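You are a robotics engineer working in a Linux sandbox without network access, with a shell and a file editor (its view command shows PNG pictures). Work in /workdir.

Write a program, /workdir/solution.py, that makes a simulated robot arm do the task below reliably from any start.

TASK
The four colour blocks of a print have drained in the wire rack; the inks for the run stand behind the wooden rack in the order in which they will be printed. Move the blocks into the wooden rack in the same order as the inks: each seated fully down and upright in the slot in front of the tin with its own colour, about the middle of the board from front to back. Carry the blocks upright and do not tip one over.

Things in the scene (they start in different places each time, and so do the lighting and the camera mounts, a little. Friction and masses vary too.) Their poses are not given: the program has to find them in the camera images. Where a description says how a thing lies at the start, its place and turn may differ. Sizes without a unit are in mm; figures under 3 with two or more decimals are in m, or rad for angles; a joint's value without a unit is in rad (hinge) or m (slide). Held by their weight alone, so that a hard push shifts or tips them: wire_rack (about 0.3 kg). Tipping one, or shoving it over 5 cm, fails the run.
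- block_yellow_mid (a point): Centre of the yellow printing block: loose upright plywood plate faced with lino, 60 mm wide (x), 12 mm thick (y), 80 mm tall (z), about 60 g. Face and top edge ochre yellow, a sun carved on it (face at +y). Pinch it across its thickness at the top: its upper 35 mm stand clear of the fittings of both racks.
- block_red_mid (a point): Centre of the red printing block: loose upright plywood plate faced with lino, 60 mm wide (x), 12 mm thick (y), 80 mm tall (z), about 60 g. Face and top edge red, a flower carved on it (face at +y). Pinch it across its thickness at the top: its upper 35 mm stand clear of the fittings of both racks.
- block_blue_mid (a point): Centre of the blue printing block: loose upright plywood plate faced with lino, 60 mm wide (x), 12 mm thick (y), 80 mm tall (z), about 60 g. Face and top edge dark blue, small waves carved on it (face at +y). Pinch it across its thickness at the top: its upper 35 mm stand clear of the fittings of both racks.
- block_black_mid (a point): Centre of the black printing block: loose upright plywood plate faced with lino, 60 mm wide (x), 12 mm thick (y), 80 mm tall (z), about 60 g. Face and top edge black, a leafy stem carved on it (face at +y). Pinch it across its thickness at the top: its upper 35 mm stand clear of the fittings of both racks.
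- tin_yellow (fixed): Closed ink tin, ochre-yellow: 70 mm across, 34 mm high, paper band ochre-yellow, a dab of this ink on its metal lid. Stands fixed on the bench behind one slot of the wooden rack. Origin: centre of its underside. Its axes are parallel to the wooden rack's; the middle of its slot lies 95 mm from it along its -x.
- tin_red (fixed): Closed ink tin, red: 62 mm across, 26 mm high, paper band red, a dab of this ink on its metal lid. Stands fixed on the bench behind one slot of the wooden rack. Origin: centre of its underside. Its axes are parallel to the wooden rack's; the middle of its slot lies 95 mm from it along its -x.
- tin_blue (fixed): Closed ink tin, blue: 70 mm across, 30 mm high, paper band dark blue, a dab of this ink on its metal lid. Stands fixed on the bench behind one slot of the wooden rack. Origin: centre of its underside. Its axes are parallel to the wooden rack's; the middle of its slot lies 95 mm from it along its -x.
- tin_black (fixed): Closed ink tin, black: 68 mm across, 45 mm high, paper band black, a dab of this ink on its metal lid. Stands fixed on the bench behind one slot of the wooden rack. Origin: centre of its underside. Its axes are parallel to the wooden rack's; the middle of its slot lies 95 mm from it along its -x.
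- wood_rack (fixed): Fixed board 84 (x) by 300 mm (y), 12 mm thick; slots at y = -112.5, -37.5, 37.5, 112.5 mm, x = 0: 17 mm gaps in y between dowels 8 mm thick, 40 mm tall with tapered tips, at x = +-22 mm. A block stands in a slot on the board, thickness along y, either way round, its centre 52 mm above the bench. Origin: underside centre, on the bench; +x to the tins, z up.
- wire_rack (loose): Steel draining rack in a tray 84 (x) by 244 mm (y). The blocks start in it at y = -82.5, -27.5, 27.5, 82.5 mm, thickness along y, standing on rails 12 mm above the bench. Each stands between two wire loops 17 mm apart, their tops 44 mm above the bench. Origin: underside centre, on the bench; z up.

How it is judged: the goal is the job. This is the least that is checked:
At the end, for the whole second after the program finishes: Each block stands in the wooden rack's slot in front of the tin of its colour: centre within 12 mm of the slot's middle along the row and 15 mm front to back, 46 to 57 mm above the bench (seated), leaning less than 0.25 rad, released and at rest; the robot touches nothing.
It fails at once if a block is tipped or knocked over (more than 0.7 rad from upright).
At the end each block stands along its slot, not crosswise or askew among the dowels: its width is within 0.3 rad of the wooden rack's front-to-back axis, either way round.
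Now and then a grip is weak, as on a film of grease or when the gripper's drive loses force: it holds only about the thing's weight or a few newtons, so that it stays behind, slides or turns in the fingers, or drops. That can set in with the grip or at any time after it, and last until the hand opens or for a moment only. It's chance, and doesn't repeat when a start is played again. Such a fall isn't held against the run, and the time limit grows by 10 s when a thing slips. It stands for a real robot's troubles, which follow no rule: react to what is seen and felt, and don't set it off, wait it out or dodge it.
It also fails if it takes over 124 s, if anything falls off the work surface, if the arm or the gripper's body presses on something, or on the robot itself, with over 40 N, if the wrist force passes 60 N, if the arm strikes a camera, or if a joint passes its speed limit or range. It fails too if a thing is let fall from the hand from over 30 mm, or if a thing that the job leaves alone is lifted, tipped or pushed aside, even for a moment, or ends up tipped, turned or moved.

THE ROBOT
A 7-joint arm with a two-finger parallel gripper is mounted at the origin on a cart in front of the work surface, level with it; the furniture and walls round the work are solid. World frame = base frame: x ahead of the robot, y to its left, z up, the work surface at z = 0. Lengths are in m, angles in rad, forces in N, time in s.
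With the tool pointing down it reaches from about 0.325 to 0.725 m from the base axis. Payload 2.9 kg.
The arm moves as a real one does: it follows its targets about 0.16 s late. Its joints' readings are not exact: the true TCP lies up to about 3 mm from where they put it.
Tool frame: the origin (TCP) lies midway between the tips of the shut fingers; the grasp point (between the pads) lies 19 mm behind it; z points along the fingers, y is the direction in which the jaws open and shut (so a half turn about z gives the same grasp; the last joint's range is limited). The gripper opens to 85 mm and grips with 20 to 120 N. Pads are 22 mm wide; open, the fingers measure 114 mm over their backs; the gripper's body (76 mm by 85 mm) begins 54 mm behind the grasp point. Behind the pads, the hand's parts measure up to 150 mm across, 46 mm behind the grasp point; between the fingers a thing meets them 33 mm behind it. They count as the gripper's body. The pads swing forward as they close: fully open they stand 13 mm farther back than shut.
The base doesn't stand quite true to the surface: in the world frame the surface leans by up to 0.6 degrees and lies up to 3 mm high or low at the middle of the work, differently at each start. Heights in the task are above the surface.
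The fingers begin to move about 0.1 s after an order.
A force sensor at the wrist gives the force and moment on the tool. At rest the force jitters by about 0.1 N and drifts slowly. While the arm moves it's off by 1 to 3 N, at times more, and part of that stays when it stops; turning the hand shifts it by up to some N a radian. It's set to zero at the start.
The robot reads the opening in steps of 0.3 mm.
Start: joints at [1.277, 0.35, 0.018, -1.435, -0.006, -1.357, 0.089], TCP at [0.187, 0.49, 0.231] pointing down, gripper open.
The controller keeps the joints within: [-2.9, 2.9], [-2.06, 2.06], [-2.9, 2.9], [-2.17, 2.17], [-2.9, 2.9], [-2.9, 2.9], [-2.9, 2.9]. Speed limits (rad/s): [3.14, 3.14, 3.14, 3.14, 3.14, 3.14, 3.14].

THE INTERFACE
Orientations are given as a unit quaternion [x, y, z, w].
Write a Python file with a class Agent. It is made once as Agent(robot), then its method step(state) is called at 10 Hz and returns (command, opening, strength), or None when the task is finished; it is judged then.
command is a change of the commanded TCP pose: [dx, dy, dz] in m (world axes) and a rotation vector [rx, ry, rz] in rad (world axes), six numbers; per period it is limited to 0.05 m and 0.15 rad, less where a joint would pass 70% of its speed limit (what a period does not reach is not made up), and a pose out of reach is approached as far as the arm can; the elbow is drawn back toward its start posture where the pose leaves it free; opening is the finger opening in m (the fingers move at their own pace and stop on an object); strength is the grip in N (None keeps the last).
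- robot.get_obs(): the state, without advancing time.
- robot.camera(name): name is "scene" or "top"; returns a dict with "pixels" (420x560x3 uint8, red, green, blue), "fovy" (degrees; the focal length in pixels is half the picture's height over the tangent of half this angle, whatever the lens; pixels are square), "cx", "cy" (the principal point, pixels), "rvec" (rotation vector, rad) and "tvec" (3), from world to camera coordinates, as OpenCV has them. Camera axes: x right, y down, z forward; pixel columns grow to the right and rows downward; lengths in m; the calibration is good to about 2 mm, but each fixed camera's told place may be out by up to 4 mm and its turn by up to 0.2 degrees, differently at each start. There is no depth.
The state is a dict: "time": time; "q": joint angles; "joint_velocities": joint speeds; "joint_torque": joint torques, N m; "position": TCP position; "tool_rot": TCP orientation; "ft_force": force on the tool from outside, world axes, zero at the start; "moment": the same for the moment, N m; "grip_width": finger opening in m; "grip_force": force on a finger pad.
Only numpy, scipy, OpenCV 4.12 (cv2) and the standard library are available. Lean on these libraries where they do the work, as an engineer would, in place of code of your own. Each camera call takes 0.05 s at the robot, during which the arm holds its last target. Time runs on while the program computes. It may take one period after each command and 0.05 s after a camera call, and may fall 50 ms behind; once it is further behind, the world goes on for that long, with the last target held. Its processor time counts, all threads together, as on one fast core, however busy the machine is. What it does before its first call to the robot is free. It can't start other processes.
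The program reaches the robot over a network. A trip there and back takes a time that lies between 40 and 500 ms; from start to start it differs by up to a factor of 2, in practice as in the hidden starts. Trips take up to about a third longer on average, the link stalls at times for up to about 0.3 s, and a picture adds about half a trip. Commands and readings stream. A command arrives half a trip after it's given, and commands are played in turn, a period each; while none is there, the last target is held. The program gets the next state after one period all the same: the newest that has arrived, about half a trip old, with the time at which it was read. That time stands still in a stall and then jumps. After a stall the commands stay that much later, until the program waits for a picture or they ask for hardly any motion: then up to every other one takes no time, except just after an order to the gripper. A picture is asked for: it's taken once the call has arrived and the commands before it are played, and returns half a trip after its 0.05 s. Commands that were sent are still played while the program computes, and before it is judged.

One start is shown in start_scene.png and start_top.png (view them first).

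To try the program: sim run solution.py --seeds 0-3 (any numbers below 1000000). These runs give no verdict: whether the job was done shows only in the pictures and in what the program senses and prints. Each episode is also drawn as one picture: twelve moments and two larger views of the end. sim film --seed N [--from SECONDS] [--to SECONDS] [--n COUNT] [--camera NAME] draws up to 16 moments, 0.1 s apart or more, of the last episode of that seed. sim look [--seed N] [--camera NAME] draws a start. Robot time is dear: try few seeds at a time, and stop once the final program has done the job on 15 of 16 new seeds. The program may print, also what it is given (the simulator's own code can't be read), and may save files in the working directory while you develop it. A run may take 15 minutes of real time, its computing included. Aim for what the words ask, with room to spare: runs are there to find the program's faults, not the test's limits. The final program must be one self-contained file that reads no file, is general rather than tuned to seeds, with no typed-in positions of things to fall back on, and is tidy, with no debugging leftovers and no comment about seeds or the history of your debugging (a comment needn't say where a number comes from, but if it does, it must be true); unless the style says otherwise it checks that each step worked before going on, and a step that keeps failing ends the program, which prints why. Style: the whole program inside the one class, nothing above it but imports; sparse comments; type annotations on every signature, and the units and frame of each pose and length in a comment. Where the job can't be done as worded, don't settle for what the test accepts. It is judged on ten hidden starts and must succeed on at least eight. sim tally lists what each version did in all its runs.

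View /workdir/start_scene.png

View /workdir/start_top.png

```bash
cd /workdir; ls -la; sim --help; sim run --help; sim look --help; sim film --help; python3 -V; nproc
```

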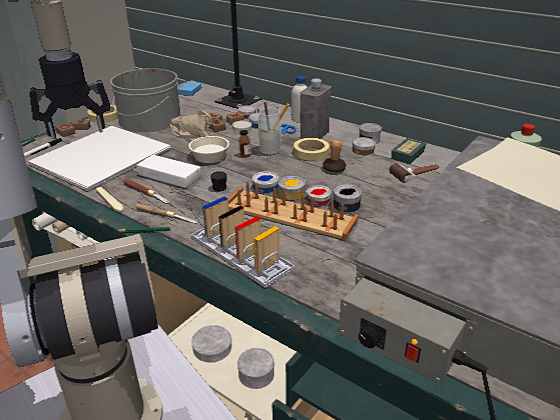

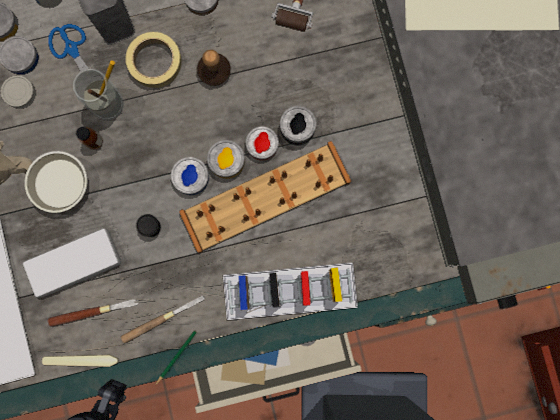

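```text
total 820
drwxr-xr-x  3 agent agent   4096 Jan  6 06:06 .
drwxr-xr-x 23 root  root    4096 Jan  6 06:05 ..
drwxr-xr-x  2 agent agent   4096 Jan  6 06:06 pics
-rw-r--r--  1 agent agent 407196 Jan  1  1970 start_scene.png
-rw-r--r--  1 agent agent 415337 Jan  1  1970 start_top.png
usage: sim [-h] {run,look,film,tally} ...

positional arguments:
  {run,look,film,tally}

options:
  -h, --help            show this help message and exit
usage: sim run [-h] [--seeds SEEDS] [--film] program

positional arguments:
  program

options:
  -h, --help     show this help message and exit
  --seeds SEEDS
  --film
usage: sim look [-h] [--seed SEED] [--camera CAMERA]

options:
  -h, --help       show this help message and exit
  --seed SEED
  --camera CAMERA
usage: sim film [-h] [--seed SEED] [--from START] [--to STOP] [--n N]
                [--camera CAMERA]

options:
  -h, --help       show this help message and exit
  --seed SEED
  --from START
  --to STOP
  --n N
  --camera CAMERA
Python 3.13.15
4
```

```bash
cd /workdir; for s in 1 2 3; do sim look --seed $s --camera top; done; sim look --seed 1; ls pics; sim tally
```

```text
picture: /workdir/pics/look_1.png
picture: /workdir/pics/look_2.png
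picture: /workdir/pics/look_3.png
picture: /workdir/pics/look_4.png
look_1.png
look_2.png
look_3.png
look_4.png
no runs yet
```

View /workdir/pics/look_1.png

View /workdir/pics/look_2.png

View /workdir/pics/look_3.png

View /workdir/pics/look_4.png

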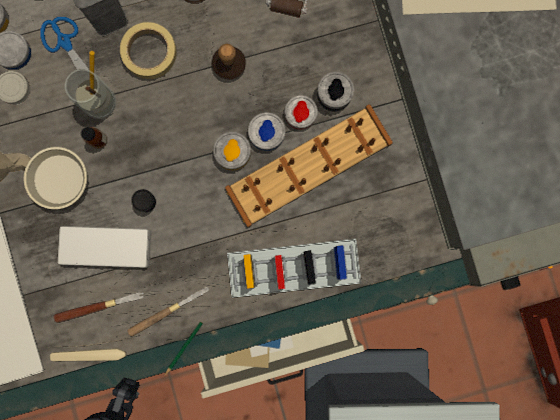

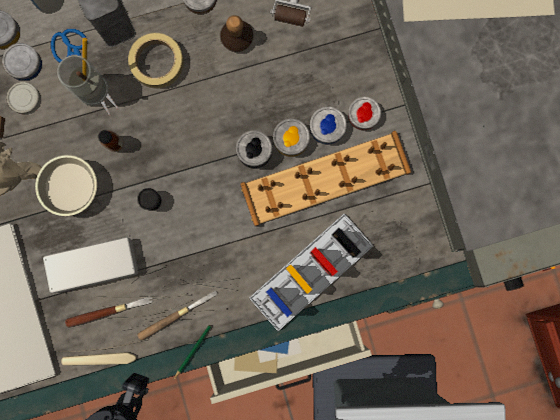

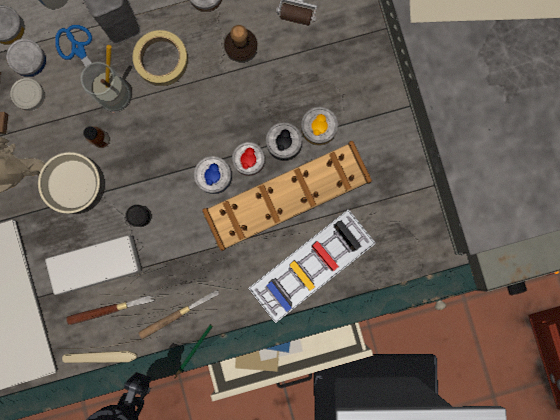

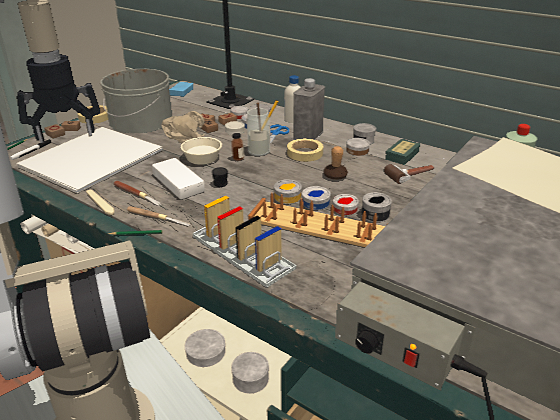

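```bash
cd /workdir; mkdir -p data; cat > cap.py <<'E'
import numpy as np, pickle, time, os
class Agent:
    def __init__(s, robot):
        s.r=robot
    def step(s, st):
        d={n:s.r.camera(n) for n in ("top","scene")}
        d['st']=st
        k=len([f for f in os.listdir('/workdir/data') if f.startswith('cap')])
        pickle.dump(d,open(f'/workdir/data/cap{k:02d}.pkl','wb'))
        print(k,st,s.r.get_obs()['time'])
        for n in ("top","scene"): print({a:b for a,b in d[n].items() if a!='pixels'})
        return None
E
time sim run cap.py --seeds 0-11 2>&1 | cut -c1-900 | head -60; ls data pics
```

```text
seed 0: ran (1.53 s)
  peaks (forces smoothed over 0.04 s; joint_speed as a share of its limit): {'wrist_N': 0.01, 'joint_speed': 0.0}
  printed:
    2 {'time': 0.0, 'q': array([ 1.27422341,  0.34978752,  0.02226822, -1.43474722, -0.00615219,
           -1.35570164,  0.09066936]), 'joint_velocities': array([-7.39704918e-04, -1.23949478e-03, -6.87437123e-04,  7.43485719e-04,
           -7.89303515e-05,  2.03900654e-03, -3.99261243e-05]), 'joint_torque': array([-3.91310063e-01, -3.52448620e+01, -1.52269794e+00,  1.72300405e+01,
           -2.09254376e+00, -4.03182871e-02,  1.50101212e-02]), 'position': array([0.18681123, 0.4914033 , 0.23101921]), 'tool_rot': array([ 8.23693438e-01,  5.67034342e-01,  3.71825547e-05, -1.08322173e-03]), 'ft_force': array([0., 0., 0.]), 'moment': array([-0.00348258, -0.00225266, -0.00523835]), 'grip_force': 0.0, 'grip_width': 0.085536} 0.2083
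    {'fovy': 32.47433120884503, 'cx': 285.8831629698138, 'cy': 211.30098423419543, 'rvec': array([ 2.16933075, -2.16089814,  0.11082941]), 'tvec': array([0.2545369 , 0.54483289, 1.32079642])}
    {'fovy': 43.40485887233503, 'cx': 281.82963310784055, 'cy': 201.537626928987, 'rvec': array([ 2.00899983, -0.74232101,  0.37594474]), 'tvec': array([-0.25037479,  0.32312288,  0.79474748])}
seed 1: ran (1.54 s)
  peaks (forces smoothed over 0.04 s; joint_speed as a share of its limit): {'wrist_N': 0.18, 'joint_speed': 0.0}
  printed:
    0 {'time': 0.0, 'q': array([ 1.28109814e+00,  3.54680225e-01,  2.23436021e-02, -1.43478039e+00,
           -1.14347792e-03, -1.35678896e+00,  9.08662947e-02]), 'joint_velocities': array([-0.00341008, -0.00015106, -0.00061548,  0.00135651,  0.00048011,
            0.00072825,  0.00021335]), 'joint_torque': array([-2.25664534e-01, -2.32323304e+01, -1.20107099e+00,  1.72547284e+01,
           -1.11972206e+00, -3.06552505e-02,  1.47213880e-02]), 'position': array([0.1818119 , 0.49271216, 0.22818803]), 'tool_rot': array([ 0.82207617,  0.56936325, -0.00388516, -0.00108043]), 'ft_force': array([0., 0., 0.]), 'moment': array([ 0.00516926, -0.01182702,  0.00349914]), 'grip_force': 0.0, 'grip_width': 0.085536} 0.2083
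    {'fovy': 32.47433120884503, 'cx': 285.8831629698138, 'cy': 211.30098423419543, 'rvec': array([ 2.16692278, -2.20853057,  0.08863026]), 'tvec': array([0.24649979, 0.50852366, 1.33528038])}
    {'fovy': 43.40485887233503, 'cx': 281.82963310784055, 'cy': 201.537626928987, 'rvec': array([ 2.02459661, -0.72961337,  0.39413438]), 'tvec': array([-0.26553373,  0.33784174,  0.7755445 ])}
seed 2: ran (1.72 s)
  peaks (forces smoothed over 0.04 s; joint_speed as a share of its limit): {'wrist_N': 0.01, 'joint_speed': 0.0}
  printed:
    3 {'time': 0.0, 'q': array([ 1.2734819 ,  0.34981231,  0.02224118, -1.43474944, -0.00617347,
           -1.35561799,  0.09061597]), 'joint_velocities': array([ 0.00074134, -0.00045924,  0.00027459,  0.00024081, -0.00012623,
           -0.00013981,  0.00022485]), 'joint_torque': array([-8.34553849e-05, -3.53095344e+01, -1.52020711e+00,  1.72193954e+01,
           -2.08331924e+00, -8.73374363e-02, -2.57528894e-03]), 'position': array([0.18720073, 0.49128118, 0.23100742]), 'tool_rot': array([ 8.23894410e-01,  5.66742277e-01,  6.87642434e-05, -1.08988845e-03]), 'ft_force': array([0., 0., 0.]), 'moment': array([ 0.00130186,  0.00679189, -0.00369912]), 'grip_force': 0.0, 'grip_width': 0.085536} 0.375
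    {'fovy': 32.47433120884503, 'cx': 285.8831629698138, 'cy': 211.30098423419543, 'rvec': array([ 2.13082012, -2.19492309,  0.10045754]), 'tvec': array([0.25940427, 0.51948914, 1.34249526])}
    {'fovy': 43.40485887233503, 'cx': 281.82963310784055, 'cy': 201.537626928987, 'rvec': array([ 2.02639083, -0.71636321,  0.40178908]), 'tvec': array([-0.26453962,  0.31284068,  0.80134629])}
seed 3: ran (1.63 s)
  peaks (forces smoothed over 0.04 s; joint_speed as a share of its limit): {'wrist_N': 0.34, 'joint_speed': 0.01}
  printed:
    1 {'time': 0.0, 'q': array([ 1.27269434,  0.34982183,  0.02220289, -1.44135829, -0.00592712,
           -1.35556555,  0.09042332]), 'joint_velocities': array([-3.52653254e-03, -3.16041785e-04, -2.47517285e-03, -1.24180481e-03,
           -2.06467429e-04, -1.13356042e-03,  5.46834448e-05]), 'joint_torque': array([ 2.34862264e-01, -3.52543875e+01, -1.02406074e+00,  1.23441213e+01,
           -2.16113010e+00, -3.90641221e-02,  1.81132481e-02]), 'position': array([0.18680233, 0.48864989, 0.22850758]), 'tool_rot': array([ 0.82407296,  0.56647727, -0.00253267,  0.00091566]), 'ft_force': array([0., 0., 0.]), 'moment': array([-0.00344037, -0.00478273, -0.00731362]), 'grip_force': 0.0, 'grip_width': 0.085536} 0.2833
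    {'fovy': 32.47433120884503, 'cx': 285.8831629698138, 'cy': 211.30098423419543, 'rvec': array([ 2.15322224, -2.18113429,  0.09956275]), 'tvec': array([0.25201368, 0.520874  , 1.33771584])}
    {'fovy': 43.40485887233503, 'cx': 281.82963310784055, 'cy': 201.537626928987, 'rvec': array([ 2.03303362, -0.67044557,  0.41740607]), 'tvec': array([-0.26333764,  0.31848023,  0.78946812])}
seed 4: ran (1.61 s)
  peaks (forces smoothed over 0.04 s; joint_speed as a share of its limit): {'wrist_N': 0.18, 'joint_speed': 0.01}
  printed:
    4 {'time': 0.0, 'q': array([ 1.28107254,  0.35468778,  0.02234085, -1.43474265, -0.00579235,
           -1.3566155 ,  0.09064162]), 'joint_velocities': array([-0.00057301, -0.00039885, -0.00086101,  0.0008069 ,  0.00018467,
            0.0005569 , -0.00029661]), 'joint_torque': array([-5.20269767e-01, -2.32608349e+01, -1.19356569e+00,  1.72514698e+01,
           -2.33067050e+00,  1.95985544e-02, -6.53854403e-03]), 'position': array([0.18322937, 0.4924482 , 0.22843078]), 'tool_rot': array([ 8.21740455e-01,  5.69856784e-01, -2.34905190e-03,  5.94566194e-04]), 'ft_force': array([0., 0., 0.]), 'moment': array([ 0.01358445, -0.00975692,  0.01458814]), 'grip_force': 0.0, 'grip_width': 0.085536} 0.275
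    {'fovy': 32.47433120884503, 'cx': 285.8831629698138, 'cy': 211.30098423419543, 'rvec': array([ 2.13903883, -2.2066092 ,  0.1213349 ]), 'tvec': array([0.25098365, 0.54282035, 1.32071679])}
    {'fovy': 43.40485887233503, 'cx': 281.82963310784055, 'cy': 201.537626928987, 'rvec': array([ 2.05312625, -0.73302048,  0.3955913 ]), 'tvec': array([-0.26517347,  0.33321889,  0.79579908])}
seed 5: ran (1.8 s)
  peaks (forces smoothed over 0.04 s; joint_speed as a share of its limit): {'wrist_N': 0.02, 'joint_speed': 0.0}
  printed:
    5 {'time': 0.0, 'q': array([ 1.27440891e+00,  3.49786868e-01,  2.22345893e-02, -1.43479067e+00,
           -1.04753539e-03, -1.35557272e+00,  9.07483739e-02]), 'joint_velocities': array([-0.00100644, -0.00147954,  0.00016737,  0.00074895,  0.00016955,
           -0.00118915, -0.00026652]), 'joint_torque': array([-3.89784430e-01, -3.53597991e+01, -1.53132835e+00,  1.71902583e+01,
           -1.17477772e+00, -5.72094393e-02,  2.16179459e-02]), 'position': array([0.1852233 , 0.49182103, 0.23074814]), 'tool_rot': array([ 0.82397581,  0.56661487, -0.00152106, -0.00302353]), 'ft_force': array([0., 0., 0.]), 'moment': array([-0.00114804,  0.00307295,  0.00492596]), 'grip_force': 0.0, 'grip_width': 0.085536} 0.4667
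    {'fovy': 32.47433120884503, 'cx': 285.8831629698138, 'cy': 211.30098423419543, 'rvec': array([ 2.13986263, -2.18057897,  0.11642406]), 'tvec': array([0.25095797, 0.52925739, 1.33939127])}
    {'fovy': 43.40485887233503, 'cx': 281.82963310784055, 'cy': 201.537626928987, 'rvec': array([ 1.98888895, -0.74133288,  0.40320744]), 'tvec': array([-0.25446064,  0.34761373,  0.76147453])}
seed 6: ran (1.61 s)
  peaks (forces smoothed over 0.04 s; joint_speed as a share of its limit): {'wrist_N': 0.13, 'joint_speed': 0.0}
  printed:
    6 {'time': 0.0, 'q': array([ 1.28101889e+00,  3.49783759e-01,  2.23273587e-02, -1.43476492e+00,
           -1.16136661e-03, -1.35669135e+00,  9.08349474e-02]), 'joint_velocities': array([ 0.00391845, -0.00128734,  0.00198828,  0.00044814, -0.00058386,
           -0.00011296, -0.00057458]), 'joint_torque': array([-1.85575663e-01, -3.50512236e+01, -1.21015555e+00,  1.72623270e+01,
data:
cap00.pkl
cap01.pkl
cap02.pkl
cap03.pkl
cap04.pkl
cap05.pkl
cap06.pkl
cap07.pkl
cap08.pkl
cap09.pkl
cap10.pkl
cap11.pkl

pics:
look_1.png
look_2.png
look_3.png
look_4.png

real	0m54.621s
user	0m0.046s
sys	0m0.054s
```

```bash
cd /workdir; cat > util.py <<'E'
import pickle, numpy as np, cv2
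def load(k): return pickle.load(open(f'/workdir/data/cap{k:02d}.pkl','rb'))
def proj(c,P):
    f=210/np.tan(np.radians(c['fovy'])/2); R=cv2.Rodrigues(np.array(c['rvec']))[0]
    q=P@R.T+c['tvec']; return np.stack([f*q[...,0]/q[...,2]+c['cx'],f*q[...,1]/q[...,2]+c['cy']],-1)
E
cat > v1.py <<'E'
from util import *
T=[];S=[]
for k in range(12):
    d=load(k)
    for n in ('top','scene'):
        c=d[n];R=cv2.Rodrigues(c['rvec'])[0]
        if k<2:print(n,-R.T@c['tvec'])
    T.append(cv2.resize(d['top']['pixels'][70:350,160:440],None,fx=1.7,fy=1.7,interpolation=cv2.INTER_CUBIC))
    S.append(cv2.resize(d['scene']['pixels'][140:310,160:410],None,fx=1.9,fy=1.9,interpolation=cv2.INTER_CUBIC))
for n,L in (('T',T),('S',S)):
    cv2.imwrite(f'pics/{n}.png',np.vstack([np.hstack(L[i:i+4]) for i in (0,4,8)])[...,::-1])
d=load(2)
cv2.imwrite('pics/Z.png',np.hstack([cv2.resize(d['top']['pixels'][100:330,160:370],None,fx=4,fy=4,interpolation=cv2.INTER_NEAREST),cv2.resize(d['scene']['pixels'][160:298,180:370],(1267,920),interpolation=cv2.INTER_NEAREST)])[...,::-1])
E
python3 v1.py
```

View /workdir/pics/T.png

View /workdir/pics/S.png

View /workdir/pics/Z.png

```text
top [0.41424925 0.24822823 1.36715488]
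scene [-0.09477485 -0.54397763  0.69370061]
top [0.38917116 0.2363695  1.38455031]
scene [-0.11779549 -0.55483651  0.6872532 ]
```

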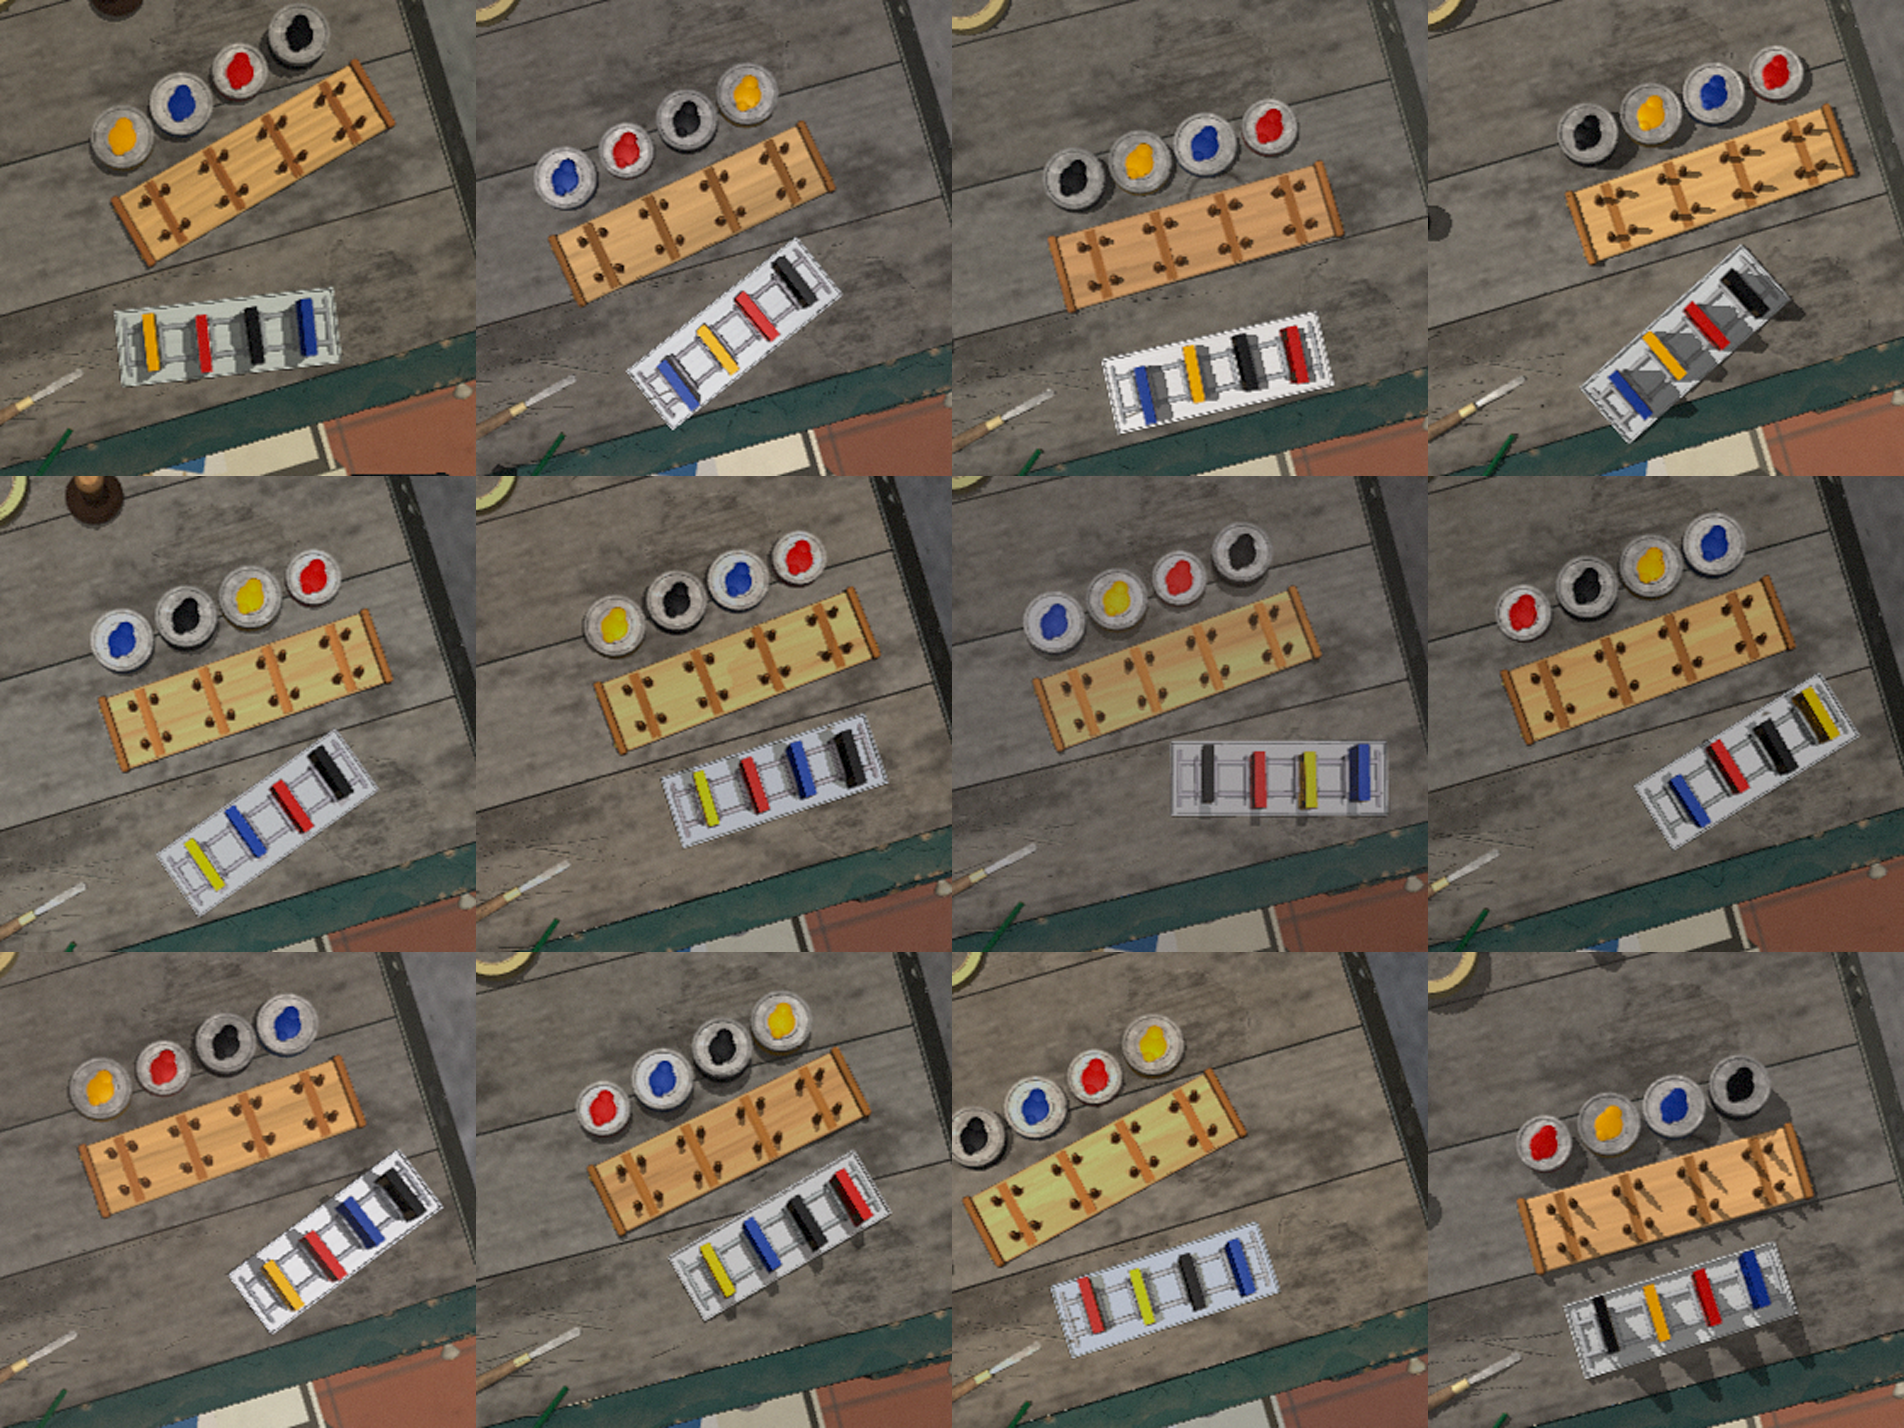

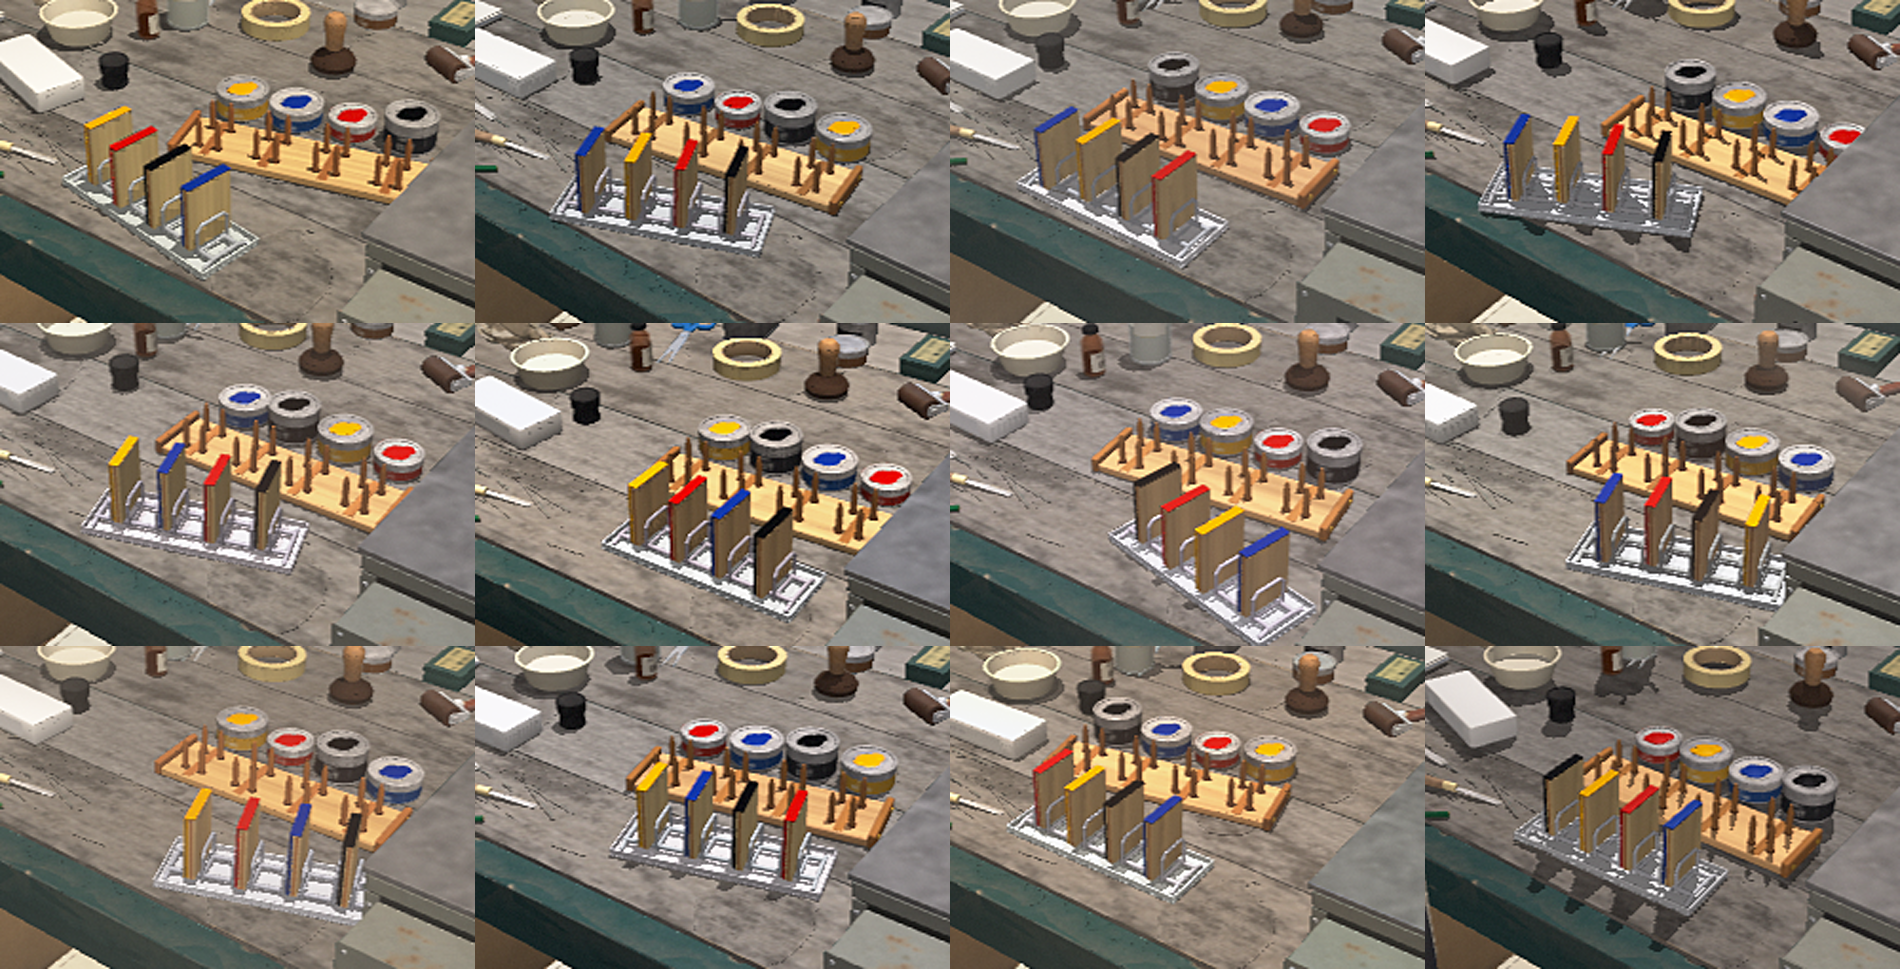

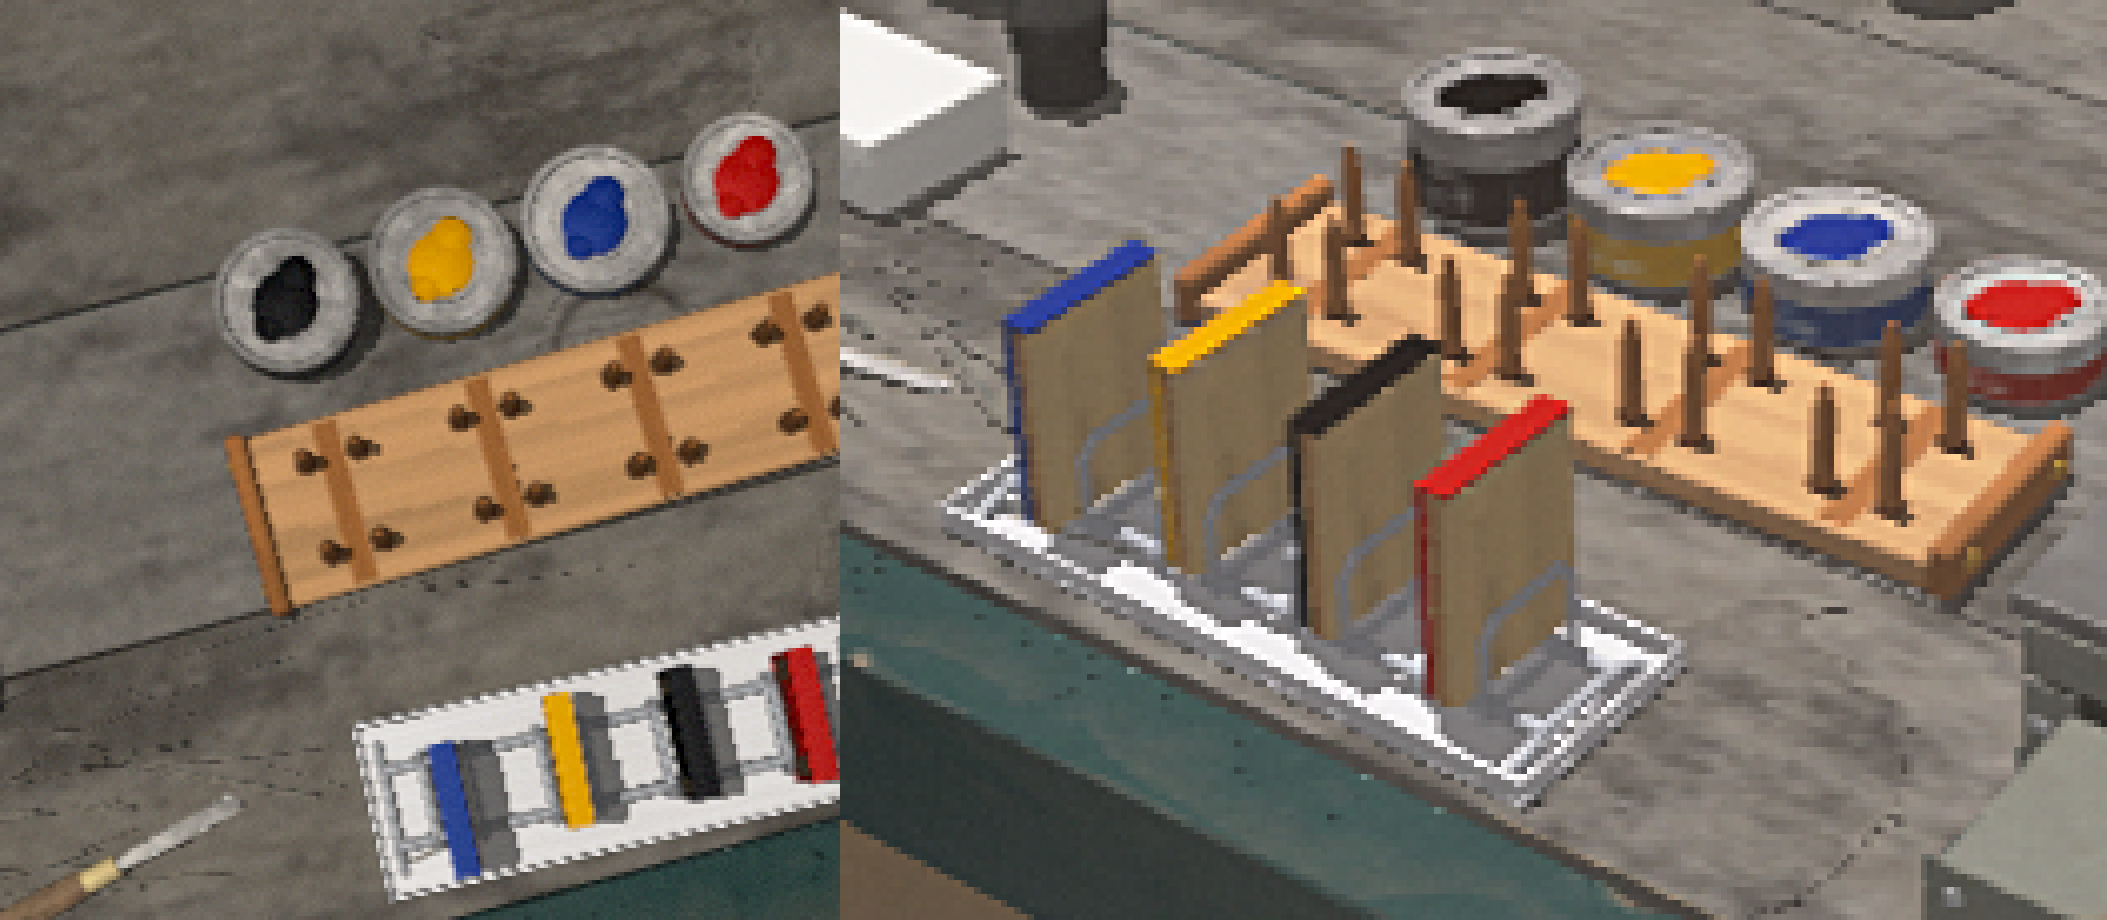

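```bash
cd /workdir; cat > v2.py <<'E'
from util import *
def rect(c,z,res=0.001):
    xs=np.arange(0.75,0.2,-res); ys=np.arange(0.3,-0.35,-res)
    X,Y=np.meshgrid(xs,ys,indexing='ij'); uv=proj(c,np.stack([X,Y,X*0+z],-1)).astype(np.float32)
    return cv2.remap(c['pixels'],uv[...,0],uv[...,1],cv2.INTER_LINEAR)
acc=[];accs=[]
for k in range(12):
    d=load(k); im=rect(d['top'],0.012); h=cv2.cvtColor(im,cv2.COLOR_RGB2HSV)
    m=cv2.inRange(h,(7,85,70),(32,255,255))
    m=cv2.morphologyEx(m,cv2.MORPH_CLOSE,np.ones((5,5)))
    cs=cv2.findContours(m,cv2.RETR_EXTERNAL,cv2.CHAIN_APPROX_NONE)[0]
    c=max(cs,key=cv2.contourArea); (u,v),(w,hh),a=cv2.minAreaRect(c)
    if w<hh: w,hh,a=hh,w,a-90
    print(k,round(0.75-v/1000,4),round(0.3-u/1000,4),round(w,1),round(hh,1),round(-a,2))
    M=cv2.getRotationMatrix2D((u,v),a,4); M[:,2]+=np.array([700-u,600-v])
    acc.append(cv2.warpAffine(im,M,(1400,850),flags=cv2.INTER_LINEAR))
    # colours
    for n in ('top',):
        print('   board',np.median(h[m>0],0))
A=np.mean(acc,0).astype(np.uint8); cv2.imwrite('pics/A.png',A[...,::-1])
E
python3 v2.py; python3 -c "import scipy;print(scipy.__version__)"
```

View /workdir/pics/A.png

```text
0 0.2728 -0.0957 408.2 192.7 12.75
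   board [ 10. 139. 136.]
1 0.2711 -0.0989 392.9 192.3 12.62
   board [  9. 126. 128.]
2 0.272 -0.0849 386.0 190.7 11.53
   board [  9. 128. 134.]
3 0.272 -0.0987 401.4 194.5 13.34
   board [ 10. 134. 145.]
4 0.2706 -0.0954 401.7 185.0 11.66
   board [  9. 122. 119.]
5 0.2712 -0.1007 407.0 187.3 13.57
   board [  8. 119. 113.]
6 0.2731 -0.1107 411.5 193.4 13.16
   board [  9. 126. 103.]
7 0.2764 -0.1011 418.3 193.2 11.52
   board [  9. 130. 111.]
8 0.2735 -0.1076 424.0 191.3 12.95
   board [  9. 132. 142.]
9 0.2711 -0.0935 389.7 195.6 13.67
   board [  9. 129. 124.]
10 0.2713 -0.1029 414.5 186.6 13.61
   board [  8. 113. 117.]
11 0.2667 -0.0937 392.9 184.4 13.37
   board [  9. 130. 141.]
1.16.1
```

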